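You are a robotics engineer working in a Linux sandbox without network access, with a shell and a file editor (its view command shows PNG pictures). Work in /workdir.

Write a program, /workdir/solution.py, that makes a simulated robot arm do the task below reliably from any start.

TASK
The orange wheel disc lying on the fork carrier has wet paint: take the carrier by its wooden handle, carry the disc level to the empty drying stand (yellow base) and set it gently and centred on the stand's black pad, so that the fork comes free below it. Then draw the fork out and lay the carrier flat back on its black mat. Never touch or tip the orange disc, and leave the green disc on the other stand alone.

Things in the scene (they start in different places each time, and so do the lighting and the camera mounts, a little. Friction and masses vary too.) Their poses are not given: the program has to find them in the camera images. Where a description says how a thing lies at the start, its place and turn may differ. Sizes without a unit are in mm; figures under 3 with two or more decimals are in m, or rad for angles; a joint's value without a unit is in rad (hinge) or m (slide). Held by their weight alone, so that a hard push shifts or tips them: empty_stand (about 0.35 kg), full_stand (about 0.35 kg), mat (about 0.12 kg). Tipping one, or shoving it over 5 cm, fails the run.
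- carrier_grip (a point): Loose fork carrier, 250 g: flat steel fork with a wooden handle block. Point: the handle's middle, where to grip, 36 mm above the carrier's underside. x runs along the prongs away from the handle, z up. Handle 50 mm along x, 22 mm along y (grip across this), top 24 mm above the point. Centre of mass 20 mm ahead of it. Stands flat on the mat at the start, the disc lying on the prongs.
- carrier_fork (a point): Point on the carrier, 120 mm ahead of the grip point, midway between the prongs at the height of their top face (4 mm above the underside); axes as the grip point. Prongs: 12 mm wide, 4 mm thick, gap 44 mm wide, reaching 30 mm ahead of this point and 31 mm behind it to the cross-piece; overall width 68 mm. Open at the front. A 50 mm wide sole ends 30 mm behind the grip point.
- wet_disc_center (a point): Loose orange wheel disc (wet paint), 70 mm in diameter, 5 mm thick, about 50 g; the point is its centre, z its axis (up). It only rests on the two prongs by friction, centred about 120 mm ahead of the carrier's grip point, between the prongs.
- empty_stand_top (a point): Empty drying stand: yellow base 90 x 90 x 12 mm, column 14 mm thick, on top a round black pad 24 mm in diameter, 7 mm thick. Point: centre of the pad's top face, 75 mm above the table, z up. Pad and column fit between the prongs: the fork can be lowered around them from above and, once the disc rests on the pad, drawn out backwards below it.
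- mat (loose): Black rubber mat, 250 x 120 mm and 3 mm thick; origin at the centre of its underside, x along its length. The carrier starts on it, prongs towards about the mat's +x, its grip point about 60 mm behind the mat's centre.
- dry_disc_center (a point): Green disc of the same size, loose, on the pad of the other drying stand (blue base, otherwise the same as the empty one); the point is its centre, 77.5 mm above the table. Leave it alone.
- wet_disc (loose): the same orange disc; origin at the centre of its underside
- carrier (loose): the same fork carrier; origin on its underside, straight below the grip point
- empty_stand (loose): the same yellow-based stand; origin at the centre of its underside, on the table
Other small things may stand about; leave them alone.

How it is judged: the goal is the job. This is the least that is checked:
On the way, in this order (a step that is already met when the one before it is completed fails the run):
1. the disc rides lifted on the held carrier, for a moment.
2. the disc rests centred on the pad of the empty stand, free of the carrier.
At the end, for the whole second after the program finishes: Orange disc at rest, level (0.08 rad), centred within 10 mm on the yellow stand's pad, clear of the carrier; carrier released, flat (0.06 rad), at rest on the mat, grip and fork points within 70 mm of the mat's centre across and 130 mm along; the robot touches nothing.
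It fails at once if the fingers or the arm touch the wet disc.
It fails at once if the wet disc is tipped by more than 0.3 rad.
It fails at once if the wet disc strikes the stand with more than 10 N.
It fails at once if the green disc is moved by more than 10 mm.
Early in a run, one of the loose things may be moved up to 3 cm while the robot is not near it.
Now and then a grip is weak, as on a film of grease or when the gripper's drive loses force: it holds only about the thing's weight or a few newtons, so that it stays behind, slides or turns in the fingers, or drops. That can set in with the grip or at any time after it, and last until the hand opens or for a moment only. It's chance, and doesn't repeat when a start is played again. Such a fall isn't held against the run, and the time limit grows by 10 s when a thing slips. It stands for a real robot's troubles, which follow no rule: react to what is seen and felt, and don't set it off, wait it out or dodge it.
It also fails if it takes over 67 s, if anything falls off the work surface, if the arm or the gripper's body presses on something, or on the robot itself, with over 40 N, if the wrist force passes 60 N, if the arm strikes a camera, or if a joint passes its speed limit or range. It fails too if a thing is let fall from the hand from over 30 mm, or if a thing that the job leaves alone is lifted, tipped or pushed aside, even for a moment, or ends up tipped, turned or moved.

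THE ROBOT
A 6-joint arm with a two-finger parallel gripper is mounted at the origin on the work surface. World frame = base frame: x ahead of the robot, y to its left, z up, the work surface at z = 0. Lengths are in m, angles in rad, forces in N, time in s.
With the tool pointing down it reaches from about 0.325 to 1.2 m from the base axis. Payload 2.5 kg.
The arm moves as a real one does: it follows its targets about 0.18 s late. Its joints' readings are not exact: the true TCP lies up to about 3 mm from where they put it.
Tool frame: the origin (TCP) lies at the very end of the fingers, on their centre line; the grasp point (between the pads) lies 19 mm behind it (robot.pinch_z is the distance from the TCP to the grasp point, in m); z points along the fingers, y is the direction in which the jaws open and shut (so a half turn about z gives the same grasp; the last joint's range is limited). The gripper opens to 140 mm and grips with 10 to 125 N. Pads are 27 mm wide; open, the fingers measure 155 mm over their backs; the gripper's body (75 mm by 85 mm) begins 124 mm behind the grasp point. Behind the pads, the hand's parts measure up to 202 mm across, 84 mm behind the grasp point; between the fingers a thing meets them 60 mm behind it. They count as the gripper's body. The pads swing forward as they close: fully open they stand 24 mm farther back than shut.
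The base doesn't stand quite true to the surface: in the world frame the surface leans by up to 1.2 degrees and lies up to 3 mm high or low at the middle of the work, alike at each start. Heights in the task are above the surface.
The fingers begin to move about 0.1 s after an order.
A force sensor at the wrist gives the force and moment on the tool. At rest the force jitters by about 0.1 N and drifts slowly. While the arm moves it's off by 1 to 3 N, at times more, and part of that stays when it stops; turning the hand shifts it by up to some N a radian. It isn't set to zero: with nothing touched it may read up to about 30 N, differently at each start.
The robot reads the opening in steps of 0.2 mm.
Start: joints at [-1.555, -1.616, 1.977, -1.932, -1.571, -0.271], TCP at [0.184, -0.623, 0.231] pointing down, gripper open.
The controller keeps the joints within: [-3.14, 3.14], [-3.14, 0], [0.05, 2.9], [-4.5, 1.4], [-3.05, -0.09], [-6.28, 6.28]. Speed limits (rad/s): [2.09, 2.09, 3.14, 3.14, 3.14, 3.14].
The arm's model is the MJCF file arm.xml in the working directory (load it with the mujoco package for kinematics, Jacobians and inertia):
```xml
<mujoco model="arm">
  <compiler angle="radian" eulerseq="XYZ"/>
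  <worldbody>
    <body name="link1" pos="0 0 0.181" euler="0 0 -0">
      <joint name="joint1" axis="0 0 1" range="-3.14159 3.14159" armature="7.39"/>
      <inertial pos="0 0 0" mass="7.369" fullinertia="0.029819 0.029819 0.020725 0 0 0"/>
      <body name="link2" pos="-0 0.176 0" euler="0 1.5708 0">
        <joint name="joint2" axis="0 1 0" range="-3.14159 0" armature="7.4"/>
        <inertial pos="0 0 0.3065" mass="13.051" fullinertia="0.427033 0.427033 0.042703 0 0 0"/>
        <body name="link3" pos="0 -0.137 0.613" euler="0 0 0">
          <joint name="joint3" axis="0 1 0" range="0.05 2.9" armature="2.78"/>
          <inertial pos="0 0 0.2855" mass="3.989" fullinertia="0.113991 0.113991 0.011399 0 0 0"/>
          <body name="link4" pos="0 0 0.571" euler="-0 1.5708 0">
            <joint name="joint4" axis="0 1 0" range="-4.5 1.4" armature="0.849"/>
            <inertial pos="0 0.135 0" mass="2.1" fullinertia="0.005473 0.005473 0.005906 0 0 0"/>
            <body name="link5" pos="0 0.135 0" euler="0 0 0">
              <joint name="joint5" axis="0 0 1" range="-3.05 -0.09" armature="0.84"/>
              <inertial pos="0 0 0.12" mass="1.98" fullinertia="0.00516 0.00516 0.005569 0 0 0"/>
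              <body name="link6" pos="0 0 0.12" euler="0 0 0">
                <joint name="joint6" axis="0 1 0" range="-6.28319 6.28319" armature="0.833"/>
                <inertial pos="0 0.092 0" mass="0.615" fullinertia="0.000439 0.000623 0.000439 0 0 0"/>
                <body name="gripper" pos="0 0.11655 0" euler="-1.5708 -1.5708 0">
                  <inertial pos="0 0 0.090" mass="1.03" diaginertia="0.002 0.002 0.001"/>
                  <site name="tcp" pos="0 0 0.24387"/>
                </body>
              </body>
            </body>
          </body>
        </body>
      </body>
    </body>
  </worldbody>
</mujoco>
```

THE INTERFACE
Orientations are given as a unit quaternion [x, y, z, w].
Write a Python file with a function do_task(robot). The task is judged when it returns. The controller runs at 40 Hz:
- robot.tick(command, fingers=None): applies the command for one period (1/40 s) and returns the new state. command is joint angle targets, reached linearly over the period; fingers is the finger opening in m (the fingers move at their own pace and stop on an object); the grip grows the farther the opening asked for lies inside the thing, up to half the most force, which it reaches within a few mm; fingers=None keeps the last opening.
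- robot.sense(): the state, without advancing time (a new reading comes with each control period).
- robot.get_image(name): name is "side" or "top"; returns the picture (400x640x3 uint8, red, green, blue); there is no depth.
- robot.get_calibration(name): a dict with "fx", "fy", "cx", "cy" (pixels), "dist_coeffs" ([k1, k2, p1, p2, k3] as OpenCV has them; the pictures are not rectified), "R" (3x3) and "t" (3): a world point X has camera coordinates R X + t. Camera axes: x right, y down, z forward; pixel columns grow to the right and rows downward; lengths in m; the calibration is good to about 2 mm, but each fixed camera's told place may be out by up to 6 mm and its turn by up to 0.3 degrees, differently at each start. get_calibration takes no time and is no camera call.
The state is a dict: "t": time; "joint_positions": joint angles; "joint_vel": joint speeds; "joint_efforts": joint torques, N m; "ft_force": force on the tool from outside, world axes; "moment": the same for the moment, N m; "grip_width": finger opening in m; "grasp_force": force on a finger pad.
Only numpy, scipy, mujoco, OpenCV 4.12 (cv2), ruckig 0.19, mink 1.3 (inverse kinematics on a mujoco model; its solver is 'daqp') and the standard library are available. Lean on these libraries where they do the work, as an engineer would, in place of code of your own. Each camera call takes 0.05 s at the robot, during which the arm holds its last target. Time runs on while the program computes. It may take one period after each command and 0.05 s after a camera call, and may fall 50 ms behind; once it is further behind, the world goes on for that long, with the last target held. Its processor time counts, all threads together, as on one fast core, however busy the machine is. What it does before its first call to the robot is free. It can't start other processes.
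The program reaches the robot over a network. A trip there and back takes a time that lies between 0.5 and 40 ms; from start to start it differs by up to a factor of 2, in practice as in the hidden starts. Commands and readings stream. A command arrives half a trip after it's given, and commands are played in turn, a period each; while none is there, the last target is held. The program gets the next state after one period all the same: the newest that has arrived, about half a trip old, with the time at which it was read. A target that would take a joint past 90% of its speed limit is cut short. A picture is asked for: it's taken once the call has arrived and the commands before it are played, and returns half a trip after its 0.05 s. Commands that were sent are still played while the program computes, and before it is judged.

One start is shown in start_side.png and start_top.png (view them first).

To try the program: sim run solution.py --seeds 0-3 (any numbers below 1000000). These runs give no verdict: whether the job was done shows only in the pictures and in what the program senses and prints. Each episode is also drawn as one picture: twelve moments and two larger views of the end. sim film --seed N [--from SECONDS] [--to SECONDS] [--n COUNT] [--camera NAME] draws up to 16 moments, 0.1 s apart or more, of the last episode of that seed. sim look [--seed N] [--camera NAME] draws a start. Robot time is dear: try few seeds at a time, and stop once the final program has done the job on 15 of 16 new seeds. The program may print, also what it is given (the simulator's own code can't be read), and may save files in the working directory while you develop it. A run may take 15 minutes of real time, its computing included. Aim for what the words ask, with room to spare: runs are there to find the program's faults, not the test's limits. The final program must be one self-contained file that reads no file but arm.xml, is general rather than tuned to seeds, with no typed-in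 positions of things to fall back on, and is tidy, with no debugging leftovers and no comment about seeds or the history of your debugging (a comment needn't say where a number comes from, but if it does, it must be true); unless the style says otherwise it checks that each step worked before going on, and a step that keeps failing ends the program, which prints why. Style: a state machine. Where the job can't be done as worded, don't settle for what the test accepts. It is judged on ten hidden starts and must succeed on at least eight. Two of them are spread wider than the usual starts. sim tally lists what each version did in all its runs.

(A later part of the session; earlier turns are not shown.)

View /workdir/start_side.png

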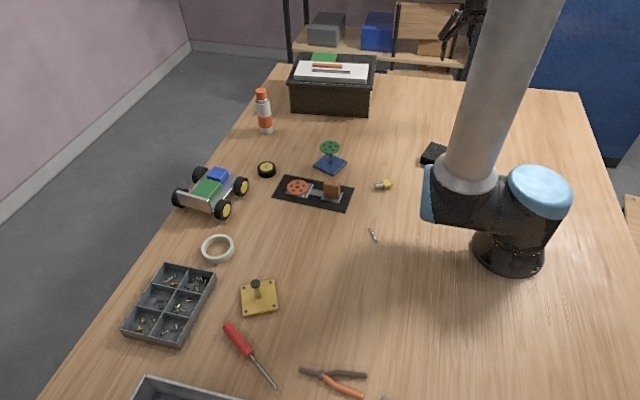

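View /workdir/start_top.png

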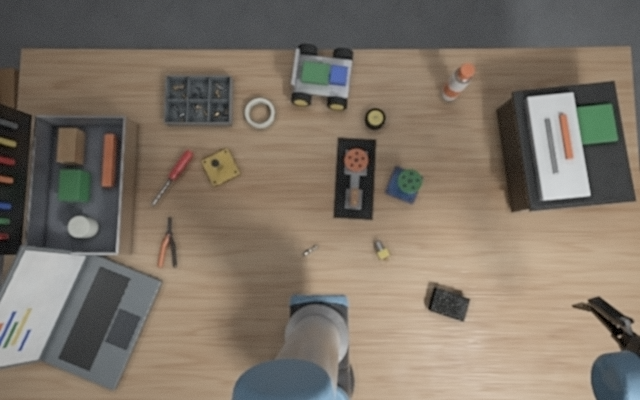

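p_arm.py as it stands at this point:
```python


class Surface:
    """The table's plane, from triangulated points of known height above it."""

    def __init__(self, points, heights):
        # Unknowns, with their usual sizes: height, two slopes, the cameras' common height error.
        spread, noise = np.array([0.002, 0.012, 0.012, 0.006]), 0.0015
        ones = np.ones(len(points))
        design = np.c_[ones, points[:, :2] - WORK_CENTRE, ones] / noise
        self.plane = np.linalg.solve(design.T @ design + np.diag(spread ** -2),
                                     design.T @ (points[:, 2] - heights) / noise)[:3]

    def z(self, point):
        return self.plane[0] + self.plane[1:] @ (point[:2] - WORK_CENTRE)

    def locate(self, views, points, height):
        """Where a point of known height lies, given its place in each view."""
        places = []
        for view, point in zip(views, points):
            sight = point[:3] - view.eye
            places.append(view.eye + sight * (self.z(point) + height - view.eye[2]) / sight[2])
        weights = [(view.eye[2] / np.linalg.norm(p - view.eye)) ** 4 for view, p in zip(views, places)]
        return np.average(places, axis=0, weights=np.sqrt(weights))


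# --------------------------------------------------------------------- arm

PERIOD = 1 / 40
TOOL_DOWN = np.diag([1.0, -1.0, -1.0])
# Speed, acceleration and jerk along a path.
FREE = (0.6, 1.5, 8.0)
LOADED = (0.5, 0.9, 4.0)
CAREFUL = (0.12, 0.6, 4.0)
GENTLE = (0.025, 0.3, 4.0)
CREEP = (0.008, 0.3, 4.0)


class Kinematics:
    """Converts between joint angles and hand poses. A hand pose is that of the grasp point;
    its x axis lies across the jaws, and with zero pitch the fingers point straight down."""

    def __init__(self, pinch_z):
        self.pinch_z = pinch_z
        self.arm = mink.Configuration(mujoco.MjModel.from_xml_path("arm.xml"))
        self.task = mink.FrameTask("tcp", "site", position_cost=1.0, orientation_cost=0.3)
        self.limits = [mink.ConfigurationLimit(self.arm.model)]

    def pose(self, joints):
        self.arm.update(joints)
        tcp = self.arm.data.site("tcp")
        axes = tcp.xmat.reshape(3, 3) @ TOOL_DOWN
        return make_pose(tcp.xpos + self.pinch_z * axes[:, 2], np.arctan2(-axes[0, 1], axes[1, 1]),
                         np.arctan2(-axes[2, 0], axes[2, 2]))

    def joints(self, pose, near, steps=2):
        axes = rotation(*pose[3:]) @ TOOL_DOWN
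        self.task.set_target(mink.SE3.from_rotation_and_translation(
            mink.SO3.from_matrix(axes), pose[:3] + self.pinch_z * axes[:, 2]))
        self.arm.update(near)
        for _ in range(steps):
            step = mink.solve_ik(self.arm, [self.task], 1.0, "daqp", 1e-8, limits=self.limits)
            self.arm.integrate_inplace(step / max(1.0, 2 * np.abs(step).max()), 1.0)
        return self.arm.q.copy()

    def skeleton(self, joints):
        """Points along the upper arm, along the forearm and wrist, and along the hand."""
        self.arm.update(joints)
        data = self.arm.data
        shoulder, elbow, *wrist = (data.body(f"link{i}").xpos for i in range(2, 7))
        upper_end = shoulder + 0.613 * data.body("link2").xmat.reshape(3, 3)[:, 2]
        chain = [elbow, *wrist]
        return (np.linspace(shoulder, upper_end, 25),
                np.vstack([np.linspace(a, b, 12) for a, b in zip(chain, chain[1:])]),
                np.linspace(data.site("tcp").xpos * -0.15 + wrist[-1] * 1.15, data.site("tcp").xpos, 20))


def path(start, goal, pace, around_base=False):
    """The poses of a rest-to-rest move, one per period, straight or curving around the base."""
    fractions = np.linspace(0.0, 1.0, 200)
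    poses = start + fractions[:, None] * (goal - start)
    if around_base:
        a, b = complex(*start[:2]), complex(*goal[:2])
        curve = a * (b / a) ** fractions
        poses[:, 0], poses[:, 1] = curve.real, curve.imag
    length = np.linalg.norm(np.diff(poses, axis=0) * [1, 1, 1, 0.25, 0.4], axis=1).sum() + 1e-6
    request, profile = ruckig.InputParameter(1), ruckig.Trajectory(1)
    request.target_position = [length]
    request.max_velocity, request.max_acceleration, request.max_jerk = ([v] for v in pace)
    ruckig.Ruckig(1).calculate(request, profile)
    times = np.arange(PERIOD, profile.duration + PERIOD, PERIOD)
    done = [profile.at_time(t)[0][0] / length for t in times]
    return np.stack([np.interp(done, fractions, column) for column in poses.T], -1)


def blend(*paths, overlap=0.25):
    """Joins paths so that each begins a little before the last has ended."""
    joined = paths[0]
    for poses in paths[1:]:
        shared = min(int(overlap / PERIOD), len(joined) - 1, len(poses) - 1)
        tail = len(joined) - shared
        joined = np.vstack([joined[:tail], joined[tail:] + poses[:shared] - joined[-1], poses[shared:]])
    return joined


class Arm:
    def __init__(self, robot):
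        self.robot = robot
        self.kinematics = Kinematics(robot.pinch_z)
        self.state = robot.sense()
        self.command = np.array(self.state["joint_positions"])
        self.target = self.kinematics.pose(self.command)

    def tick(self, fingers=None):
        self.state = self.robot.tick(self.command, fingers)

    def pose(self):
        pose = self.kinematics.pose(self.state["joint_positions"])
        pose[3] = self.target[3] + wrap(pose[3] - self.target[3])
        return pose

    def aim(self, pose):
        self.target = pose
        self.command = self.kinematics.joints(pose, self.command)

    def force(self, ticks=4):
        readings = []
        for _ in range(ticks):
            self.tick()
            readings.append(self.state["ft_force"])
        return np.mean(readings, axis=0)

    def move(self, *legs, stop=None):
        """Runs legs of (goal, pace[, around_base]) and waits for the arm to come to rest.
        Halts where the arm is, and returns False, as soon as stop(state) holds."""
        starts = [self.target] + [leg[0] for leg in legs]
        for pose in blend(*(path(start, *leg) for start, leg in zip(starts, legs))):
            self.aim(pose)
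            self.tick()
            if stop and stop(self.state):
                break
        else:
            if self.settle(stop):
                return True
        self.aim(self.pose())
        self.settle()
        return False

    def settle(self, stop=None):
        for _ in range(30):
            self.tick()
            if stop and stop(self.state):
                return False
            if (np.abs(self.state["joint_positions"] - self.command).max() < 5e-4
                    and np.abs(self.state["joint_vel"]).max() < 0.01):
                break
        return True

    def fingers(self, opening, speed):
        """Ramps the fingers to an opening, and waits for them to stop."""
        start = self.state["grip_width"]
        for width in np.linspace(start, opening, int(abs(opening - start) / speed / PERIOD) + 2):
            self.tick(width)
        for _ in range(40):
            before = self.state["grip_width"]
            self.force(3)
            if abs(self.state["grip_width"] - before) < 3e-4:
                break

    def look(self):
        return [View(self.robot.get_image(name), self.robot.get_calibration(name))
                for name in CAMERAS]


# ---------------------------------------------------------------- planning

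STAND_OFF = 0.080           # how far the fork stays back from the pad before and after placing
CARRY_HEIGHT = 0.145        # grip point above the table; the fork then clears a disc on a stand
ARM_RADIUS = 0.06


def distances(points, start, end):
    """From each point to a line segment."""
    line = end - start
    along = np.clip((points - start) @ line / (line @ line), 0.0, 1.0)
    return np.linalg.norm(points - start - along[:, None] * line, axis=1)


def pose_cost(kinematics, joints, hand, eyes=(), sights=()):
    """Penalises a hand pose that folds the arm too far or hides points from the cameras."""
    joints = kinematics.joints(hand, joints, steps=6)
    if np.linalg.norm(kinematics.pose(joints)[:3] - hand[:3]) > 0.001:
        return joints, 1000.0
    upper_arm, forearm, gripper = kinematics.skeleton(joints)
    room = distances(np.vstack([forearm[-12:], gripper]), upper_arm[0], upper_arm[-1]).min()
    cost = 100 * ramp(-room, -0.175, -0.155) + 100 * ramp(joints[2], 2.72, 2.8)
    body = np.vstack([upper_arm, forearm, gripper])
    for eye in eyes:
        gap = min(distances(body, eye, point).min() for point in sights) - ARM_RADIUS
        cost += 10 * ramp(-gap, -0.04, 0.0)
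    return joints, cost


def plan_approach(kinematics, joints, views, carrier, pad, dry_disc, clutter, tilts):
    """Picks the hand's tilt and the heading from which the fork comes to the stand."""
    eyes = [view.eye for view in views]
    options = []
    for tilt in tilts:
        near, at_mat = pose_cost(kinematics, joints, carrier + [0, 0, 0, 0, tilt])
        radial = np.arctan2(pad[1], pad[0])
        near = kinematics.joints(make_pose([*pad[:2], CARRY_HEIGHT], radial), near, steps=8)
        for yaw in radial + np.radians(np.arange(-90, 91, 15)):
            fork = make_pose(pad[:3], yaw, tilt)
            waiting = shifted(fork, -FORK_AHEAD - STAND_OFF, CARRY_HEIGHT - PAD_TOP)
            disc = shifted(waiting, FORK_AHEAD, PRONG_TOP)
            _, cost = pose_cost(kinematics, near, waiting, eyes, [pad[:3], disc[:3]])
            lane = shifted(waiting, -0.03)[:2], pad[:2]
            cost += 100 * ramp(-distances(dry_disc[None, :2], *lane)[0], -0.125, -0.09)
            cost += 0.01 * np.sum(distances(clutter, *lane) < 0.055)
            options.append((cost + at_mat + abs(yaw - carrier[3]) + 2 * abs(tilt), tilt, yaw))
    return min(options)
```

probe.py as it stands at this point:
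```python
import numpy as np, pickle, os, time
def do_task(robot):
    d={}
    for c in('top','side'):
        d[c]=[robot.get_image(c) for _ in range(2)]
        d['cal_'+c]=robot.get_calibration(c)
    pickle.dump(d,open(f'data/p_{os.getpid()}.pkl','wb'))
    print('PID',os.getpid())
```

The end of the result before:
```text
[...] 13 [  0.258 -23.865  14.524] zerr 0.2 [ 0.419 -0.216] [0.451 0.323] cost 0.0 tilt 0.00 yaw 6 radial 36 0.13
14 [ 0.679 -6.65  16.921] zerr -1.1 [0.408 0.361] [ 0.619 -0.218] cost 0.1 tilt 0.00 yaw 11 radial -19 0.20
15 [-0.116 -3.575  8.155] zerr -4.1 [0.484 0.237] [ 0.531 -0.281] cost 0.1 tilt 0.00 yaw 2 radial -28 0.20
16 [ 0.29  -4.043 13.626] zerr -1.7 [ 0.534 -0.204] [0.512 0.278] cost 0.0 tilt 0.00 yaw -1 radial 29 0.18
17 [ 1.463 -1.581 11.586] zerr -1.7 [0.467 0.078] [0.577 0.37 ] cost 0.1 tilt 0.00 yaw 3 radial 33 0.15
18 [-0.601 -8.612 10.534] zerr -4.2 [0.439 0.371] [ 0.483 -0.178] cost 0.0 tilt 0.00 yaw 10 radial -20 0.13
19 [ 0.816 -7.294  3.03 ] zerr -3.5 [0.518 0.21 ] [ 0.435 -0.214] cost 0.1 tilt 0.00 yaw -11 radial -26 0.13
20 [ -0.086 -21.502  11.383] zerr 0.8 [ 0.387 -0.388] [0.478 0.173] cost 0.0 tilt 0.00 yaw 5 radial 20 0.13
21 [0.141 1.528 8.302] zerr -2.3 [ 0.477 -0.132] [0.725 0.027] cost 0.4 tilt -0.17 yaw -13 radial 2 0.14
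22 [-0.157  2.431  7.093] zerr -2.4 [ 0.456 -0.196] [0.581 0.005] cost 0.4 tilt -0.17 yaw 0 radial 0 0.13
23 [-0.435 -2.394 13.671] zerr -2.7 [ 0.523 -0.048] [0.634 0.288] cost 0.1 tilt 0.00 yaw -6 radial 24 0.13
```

```bash
cd /workdir; python - <<'E'
s=open('p_arm.py').read()
s=s.replace("""    room = distances(np.vstack([forearm[-12:], gripper]), upper_arm[0], upper_arm[-1]).min()
    cost = 100 * ramp(-room, -0.175, -0.155) + 100 * ramp(joints[2], 2.72, 2.8)
""","""    cost = 100 * ramp(-np.hypot(*forearm[-1, :2]), -MIN_REACH - 0.005, -MIN_REACH + 0.045)
""").replace("ARM_RADIUS = 0.06\n","ARM_RADIUS = 0.06\nMIN_REACH = 0.325           # of the wrist from the base axis\n").replace("np.arange(-90, 91, 15)","np.arange(-90, 91, 10)")
open('p_arm.py','w').write(s)
E
cat > p_job.py <<'E'


# ----------------------------------------------------------- state machine

OPENING = 0.070
HOVER = 0.085


class StepFailed(Exception):
    pass


class Job:
    def __init__(self, robot):
        self.arm = Arm(robot)

    def say(self, *a):
        print(f"{self.arm.state['t']:5.1f}", *a, DBG); DBG.clear()

    def survey(self):
        views = self.arm.look()
        disc, _ = search(views, orange, DISC_FACE, 0.012)
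        base, _ = search(views, yellow, BASE_FACE, 0.012, np.arange(3) * np.pi / 6)
        self.dry, _ = search(views, green, DISC_FACE, 0.08)
        mat, _ = search(views, black, MAT_FACE, MAT_TOP, np.arange(-9, 9) * np.pi / 18, disc[:2], 0.1)
        discs = [see_disc(v, disc) for v in views]
        pads = [see_stand(v, shifted(base, up=BASE_DROP), hidden=placed(STAND + DISC, self.dry)) for v in views]
        drys = [v.fit(DISC, self.dry, SLIDE, HUE, blurs=(1.2,))[0] for v in views]
        self.surface = Surface(np.array([triangulate(views, p) for p in (discs, pads, drys)]), np.array([0.012, 0.075, 0.08]))
        self.mat = see_mat(views[0], mat)
        carrier = see_loaded_carrier(views[0], discs[0], self.mat[3])
        self.disc = self.surface.locate(views, discs, 0.012)
        self.bias = self.disc - discs[0][:3]
        self.carrier = carrier + [*self.bias, 0, 0]
        self.carrier[2] = self.surface.z(carrier) + MAT_TOP + GRIP_HEIGHT
        self.pad = make_pose(self.surface.locate(views, pads, PAD_TOP))
        self.discs = discs
        points = grid(WORK_CENTRE, (0.4, 0.65), 0.0)
        cl = points[views[0].score(not_table, points) > 0.5][:, :2]
        m = self.mat
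        cl = cl[(np.abs((cl - m[:2]) @ rotation(m[3])[:2, :2]) > [.135, .07]).any(1) & (np.linalg.norm(cl - self.pad[:2], axis=1) > .075)]
        k = self.arm.kinematics
        cost, self.tilt, self.yaw = plan_approach(k, k.joints(self.carrier, self.arm.command, 12), views, self.carrier, self.pad, self.dry, cl, (0, -.17, -.35))
        self.say('survey', self.carrier, self.pad, cost, self.tilt, self.yaw, self.surface.plane)
        return self.approach

    def approach(self):
        arm = self.arm
        self.grip = shifted(self.carrier, 0.004, 0.003) + [0, 0, 0, 0, self.tilt]
        arm.tick(OPENING)
        arm.move((shifted(self.grip, up=0.2), FREE, True), (shifted(self.grip, up=HOVER), FREE))
        views = arm.look()
        discs = [see_disc(v, d) for v, d in zip(views, self.discs)]
        moved = [d - e for d, e in zip(discs, self.discs) if d is not None]
        self.say('moved', moved)
        if np.linalg.norm(moved[-1]) > 0.003:
            arm.move((make_pose([0.184, -0.62, 0.25], -1.0), FREE, True))
            return self.survey
        arm.move((self.grip, CAREFUL))
        self.say('down', arm.force())
        arm.fingers(0.010, 0.05)
        self.say('closed', arm.force(), arm.state['grip_width'], arm.state['grasp_force'])
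        views = arm.look()
        d0 = [see_disc(v, d) for v, d in zip(views, self.discs)]
        self.say('shift', [d - e for d, e in zip(d0, self.discs) if d is not None])
        arm.move((shifted(self.grip, up=0.012), CAREFUL))
        views = arm.look()
        d1 = [see_disc(v, shifted(d, up=0.012)) for v, d in zip(views, self.discs)]
        self.say('lifted', arm.force(), [d - e for d, e in zip(d1, d0) if d is not None and e is not None])
        if np.linalg.norm((d1[1] - d0[1])[:2]) > 0.003:
            arm.move((self.grip, GENTLE))
            arm.fingers(OPENING, 0.1)
            arm.move((shifted(self.grip, up=HOVER), CAREFUL), (shifted(self.grip, up=0.2), FREE), (make_pose([0.184, -0.62, 0.25], -1.0), FREE, True))
            return self.survey
        return self.carry

    def carry(self):
        arm = self.arm
        wait = shifted(make_pose(self.pad[:3], self.yaw, self.tilt), -FORK_AHEAD - STAND_OFF, CARRY_HEIGHT - PAD_TOP)
        arm.move((shifted(self.grip, up=CARRY_HEIGHT - 0.039), LOADED), (wait, LOADED, True))
        views = arm.look()
        guess = make_pose(wait[:3] + rotation(wait[3] - self.grip[3]) @ (self.disc - self.grip[:3]))
        discs = [see_disc(v, guess) for v in views]
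        level = make_pose(wait[:3], wait[3])
        pads = [see_stand(v, self.pad, hidden=placed(STAND + DISC, self.dry) + placed(DISC, d) + placed(CARRIER, shifted(make_pose(d[:3], wait[3]), -.12, .027))) for v, d in zip(views, discs)]
        disc, pad = triangulate(views, discs), triangulate(views, pads)
        self.say('align', disc - guess[:3], pad - self.pad[:3], disc - self.disc, discs, pads)
        touch = wait + [*(pad + [0, 0, DISC_THICKNESS] - disc), 0, 0]
        above = touch.copy(); above[2] = wait[2]
        arm.move((above, LOADED), (shifted(touch, up=0.005), CAREFUL), (shifted(touch, up=-0.005), GENTLE), (shifted(touch, up=-0.016), CAREFUL))
        views = arm.look()
        d = [see_disc(v, shifted(p, up=0.005)) for v, p in zip(views, pads)]
        self.say('placed', [a - b for a, b in zip(d, pads) if a is not None])
        back = shifted(arm.target, -STAND_OFF)
        arm.move((back, CAREFUL))
        views = arm.look()
        d = [see_disc(v, shifted(p, up=0.005)) for v, p in zip(views, pads)]
        self.say('withdrawn', [a - b for a, b in zip(d, pads) if a is not None])
        up = back.copy(); up[2] = wait[2]
        arm.move((up, LOADED), (shifted(self.grip, up=CARRY_HEIGHT - 0.039), FREE, True), (shifted(self.grip, up=0.008), LOADED))
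        f0 = arm.force()
        ok = arm.move((shifted(self.grip, up=-0.006), CREEP), stop=lambda s: s['ft_force'][2] - f0[2] > 4)
        self.say('laid', ok, arm.target - self.grip, arm.force() - f0)
        arm.fingers(OPENING, 0.1)
        arm.move((shifted(self.grip, up=0.15), LOADED))
        arm.look()
        return None

    def run(self):
        state = self.survey
        while state:
            state = state()


def do_task(robot):
    np.set_printoptions(precision=4, suppress=True, linewidth=250)
    Job(robot).run()
E
cat > p_log.py <<'E'


import os, pickle, traceback
class Logged:
    def __init__(s, r): s.r = r; s.pinch_z = r.pinch_z; s.log = []; s.imgs = []
    def sense(s): return s.r.sense()
    def tick(s, c, f=None):
        st = s.r.tick(c, f); s.log.append((np.array(c), f, st)); return st
    def get_image(s, n):
        im = s.r.get_image(n); s.imgs.append((s.log[-1][2] if s.log else None, n, im)); return im
    def get_calibration(s, n): return s.r.get_calibration(n)
_do = do_task
def do_task(robot):
    L = Logged(robot); print('PID', os.getpid())
    try: _do(L)
    except Exception: print(traceback.format_exc())
    finally: pickle.dump(dict(log=L.log, imgs=L.imgs, cal={c: robot.get_calibration(c) for c in CAMERAS}), open(f'data/p_{os.getpid()}.pkl', 'wb'))
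E
cat > go.sh <<'E'
cd /workdir; cat p_vision.py p_arm.py p_job.py p_log.py > dev_run.py
sim run dev_run.py --seeds $1 | tee last.log; cat last.log >> all.log
python - <<'P'
import re,os
for blk in re.split(r'(?m)^(?=seed \d+:)',open('last.log').read()):
    m=re.match(r'seed (\d+):.*?PID (\d+)',blk,re.S)
    if m and os.path.exists(f'data/p_{m[2]}.pkl'): os.rename(f'data/p_{m[2]}.pkl',f'data/r{m[1]}.pkl')
P
E
time bash go.sh 0-1
```

```text
seed 0: ran (23.57 s, 1.24 s of it while the program computed)
  peaks (forces smoothed over 0.04 s; joint_speed as a share of its limit): {'wrist_N': 25.44, 'joint_speed': 0.52}
  printed:
    PID 7909
      0.0 survey [ 0.4522 -0.3042  0.0329 -0.2461  0.    ] [0.6416 0.2315 0.0785 0.     0.    ] 0.0688489725438475 0 -0.17726381417247994 [-0.0005  0.0069  0.0155] [('disc', 0.72, 0.96), ('disc', 0.55, 0.85), ('stand', 0.8, 0.84), ('stand', 0.8, 0.82), ('mat', 0.6, 0.98), ('carrier', 0.79)]
      3.1 moved [array([ 0.0002, -0.0001,  0.    ,  0.    ,  0.    ]), array([0.0002, 0.    , 0.    , 0.    , 0.    ])] [('disc', 0.76, 0.93), ('disc', 0.56, 0.86)]
      4.9 down [  1.5319   7.3321 -13.6604] []
      6.3 closed [-1.3401  6.5637 -7.4351] 0.020805999999999998 60.63636839389801 []
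      6.3 shift [array([0.0003, 0.0007, 0.    , 0.    , 0.    ]), array([0.0006, 0.0008, 0.    , 0.    , 0.    ])] [('disc', 0.74, 0.83), ('disc', 0.53, 0.88)]
      7.6 lifted [  1.7469   7.4764 -16.7568] [array([-0.0005,  0.0009,  0.012 ,  0.    ,  0.    ]), array([-0.0008,  0.0026,  0.012 ,  0.    ,  0.    ])] [('disc', 0.73, 0.82), ('disc', 0.57, 0.82)]
     10.7 align [-0.0006  0.0001  0.0001] [ 0.0028 -0.0183 -0.0021] [-0.0103  0.5801  0.1127] [array([0.5658, 0.2471, 0.1189, 0.    , 0.    ]), array([0.5571, 0.2462, 0.1189, 0.    , 0.    ])] [array([0.6483, 0.2137, 0.0785, 0.3248, 0.    ]), array([0.6393, 0.2146, 0.0785, 0.337 , 0.    ])] [('disc', 0.8, 0.93), ('disc', 0.84, 0.95), ('stand', 0.78, 0.85), ('stand', 0.74, 0.76)]
     13.3 placed [array([-0.0003, -0.0001,  0.005 , -0.3248,  0.    ]), array([-0.0011,  0.0014,  0.005 , -0.337 ,  0.    ])] [('disc', 0.82, 0.81), ('disc', 0.7, 0.89)]
     14.9 withdrawn [array([-0.0002, -0.0005,  0.005 , -0.3248,  0.    ]), array([-0.0011,  0.0012,  0.005 , -0.337 ,  0.    ])] [('disc', 0.79, 0.97), ('disc', 0.83, 0.95)]
     19.8 laid False [-0.0001  0.0002  0.0003 -0.      0.0004] [-10.7334   8.2939  24.9648] []
seed 1: ran (24.04 s, 1.07 s of it while the program computed)
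  peaks (forces smoothed over 0.04 s; joint_speed as a share of its limit): {'wrist_N': 21.62, 'joint_speed': 0.51}
  printed:
    PID 7910
      0.0 survey [ 0.4804 -0.3318  0.0369  0.0954  0.    ] [0.4666 0.3268 0.0823 0.     0.    ] 0.007991154803833264 0 0.08739019069295795 [ 0.001  -0.0148  0.0142] [('disc', 0.74, 0.96), ('disc', 0.62, 0.65), ('stand', 0.83, 0.74), ('stand', 0.77, 0.88), ('mat', 0.63, 0.93), ('carrier', 0.92)]
      3.3 moved [array([-0.,  0.,  0.,  0.,  0.]), array([0.0001, 0.0002, 0.    , 0.    , 0.    ])] [('disc', 0.74, 0.96), ('disc', 0.63, 0.67)]
      5.1 down [ 1.782  -5.5083 -3.2142] []
      6.5 closed [ 1.9955 -5.7295  3.265 ] 0.0206 59.64181215925123 []
      6.5 shift [array([0.0003, 0.0073, 0.    , 0.    , 0.    ]), array([0.    , 0.0077, 0.    , 0.    , 0.    ])] [('disc', 0.78, 0.96), ('disc', 0.58, 0.9)]
      7.8 lifted [ 1.5037 -5.5503 -6.2286] [array([-0.0008,  0.0013,  0.012 ,  0.    ,  0.    ]), array([-0.0008,  0.0022,  0.012 ,  0.    ,  0.    ])] [('disc', 0.72, 0.96), ('disc', 0.7, 0.86)]
     11.1 align [0.0003 0.005  0.011 ] [ 0.0215 -0.0083  0.0123] [-0.2167  0.6449  0.1235] [array([0.3829, 0.3265, 0.1206, 0.    , 0.    ]), array([0.3864, 0.317 , 0.1206, 0.    , 0.    ])] [array([0.4882, 0.3216, 0.0823, 0.1884, 0.    ]), array([0.4914, 0.3114, 0.0823, 0.1841, 0.    ])] [('disc', 0.86, 0.96), ('disc', 0.89, 0.97), ('stand', 0.83, 0.74), ('stand', 0.8, 0.88)]
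     13.7 placed [array([-0.0019, -0.0002,  0.005 , -0.1884,  0.    ]), array([-0.0022,  0.002 ,  0.005 , -0.1841,  0.    ])] [('disc', 0.85, 0.97), ('disc', 0.75, 0.97)]
     15.2 withdrawn [array([-0.0019, -0.0002,  0.005 , -0.1884,  0.    ]), array([-0.0022,  0.002 ,  0.005 , -0.1841,  0.    ])] [('disc', 0.85, 0.97), ('disc', 0.86, 0.97)]
     20.3 laid False [-0.0001  0.0001  0.0005 -0.      0.0003] [-7.3151  6.0719 18.5369] []
seed 0 drawn, picture: /workdir/pics/film_28_0.png
seed 1 drawn, picture: /workdir/pics/film_28_1.png
2 run

real	0m53.814s
user	0m0.081s
sys	0m0.021s
```

View /workdir/pics/film_28_0.png

```bash
cd /workdir; python -c "import matplotlib; print(matplotlib.__version__)"; cat > plot.py <<'E'
import sys,pickle,numpy as np,cv2
exec(open('p_vision.py').read()+open('p_arm.py').read())
K=Kinematics(.0188)
def load(s):
    d=pickle.load(open(f'data/r{s}.pkl','rb')); L=d['log']
    g=lambda k:np.array([l[2][k] for l in L])
    P=np.array([K.pose(q) for q in g('joint_positions')]); C=np.array([K.pose(l[0]) for l in L])
    R=np.array([rotation(p[3]) for p in P])
    return d,g('t'),P,C,np.einsum('nji,nj->ni',R,g('ft_force')),np.einsum('nji,nj->ni',R,g('moment')),g('grip_width'),g('grasp_force'),g('ft_force'),g('moment')
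def panel(t,Y,name,W=1700,H=190):
    Y=Y.reshape(len(t),-1); im=np.full((H,W,3),255,'u1'); lo,hi=Y.min(),Y.max()+1e-9
    for k in range(int(t[0]),int(t[-1])+1):
        x=int((k-t[0])/(t[-1]-t[0])*(W-1)); cv2.line(im,(x,0),(x,H),(225,225,225)); cv2.putText(im,str(k),(x,H-3),0,.4,(0,0,0))
    for y,c in zip(Y.T,((0,0,255),(0,160,0),(255,0,0))):
        cv2.polylines(im,[np.int32(np.c_[(t-t[0])/(t[-1]-t[0])*(W-1),(hi-y)/(hi-lo)*(H-20)+5])],False,c,1,cv2.LINE_AA)
    cv2.putText(im,f'{name} {lo:.3f}..{hi:.3f}',(5,14),0,.5,(0,0,0)); im[-1]=0; return im
if __name__=='__main__':
    d,t,P,C,F,M,w,gf,Fw,Mw=load(sys.argv[1]); a,b=(map(float,sys.argv[2:4]) if len(sys.argv)>2 else (0,999)); m=(t>a)&(t<b)
    cv2.imwrite('z1.png',np.vstack([panel(t[m],y[m],n) for y,n in((np.c_[C[:,2],P[:,2]],'z'),(P[:,[0,1,3]],'x y yaw'),(np.clip(Fw-Fw[m][0],-8,8),'F world'),(np.clip(Mw-Mw[m][0],-.4,.4),'M world'),(w,'w'),(gf,'grasp'))]))
E
python plot.py 0
```

View /workdir/z1.png

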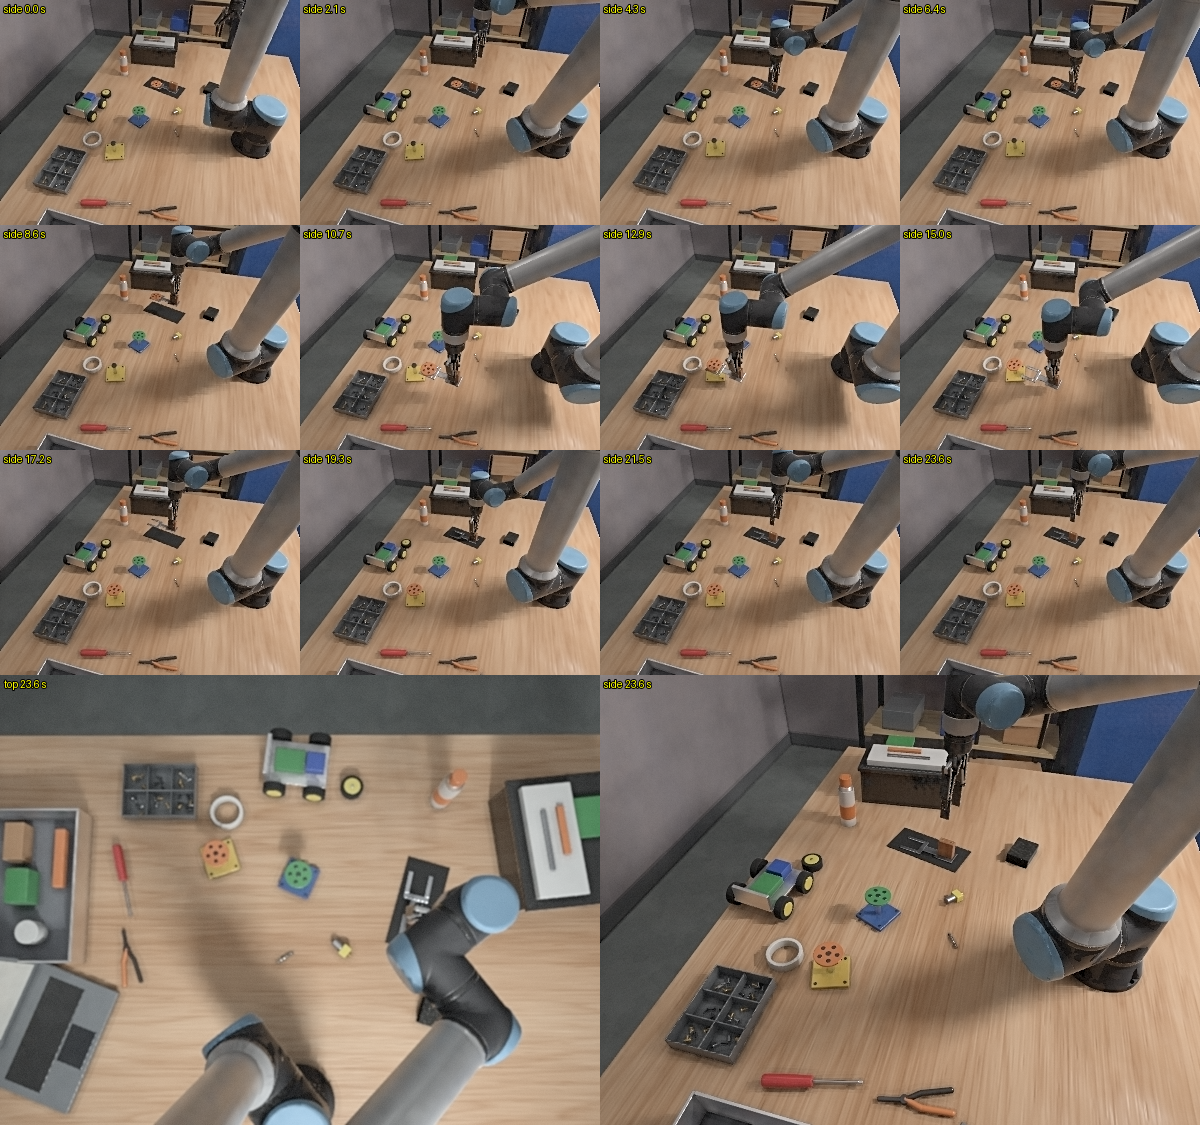

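```text
Traceback (most recent call last):
  File "<string>", line 1, in <module>
    import matplotlib; print(matplotlib.__version__)
    ^^^^^^^^^^^^^^^^^
ModuleNotFoundError: No module named 'matplotlib'
```

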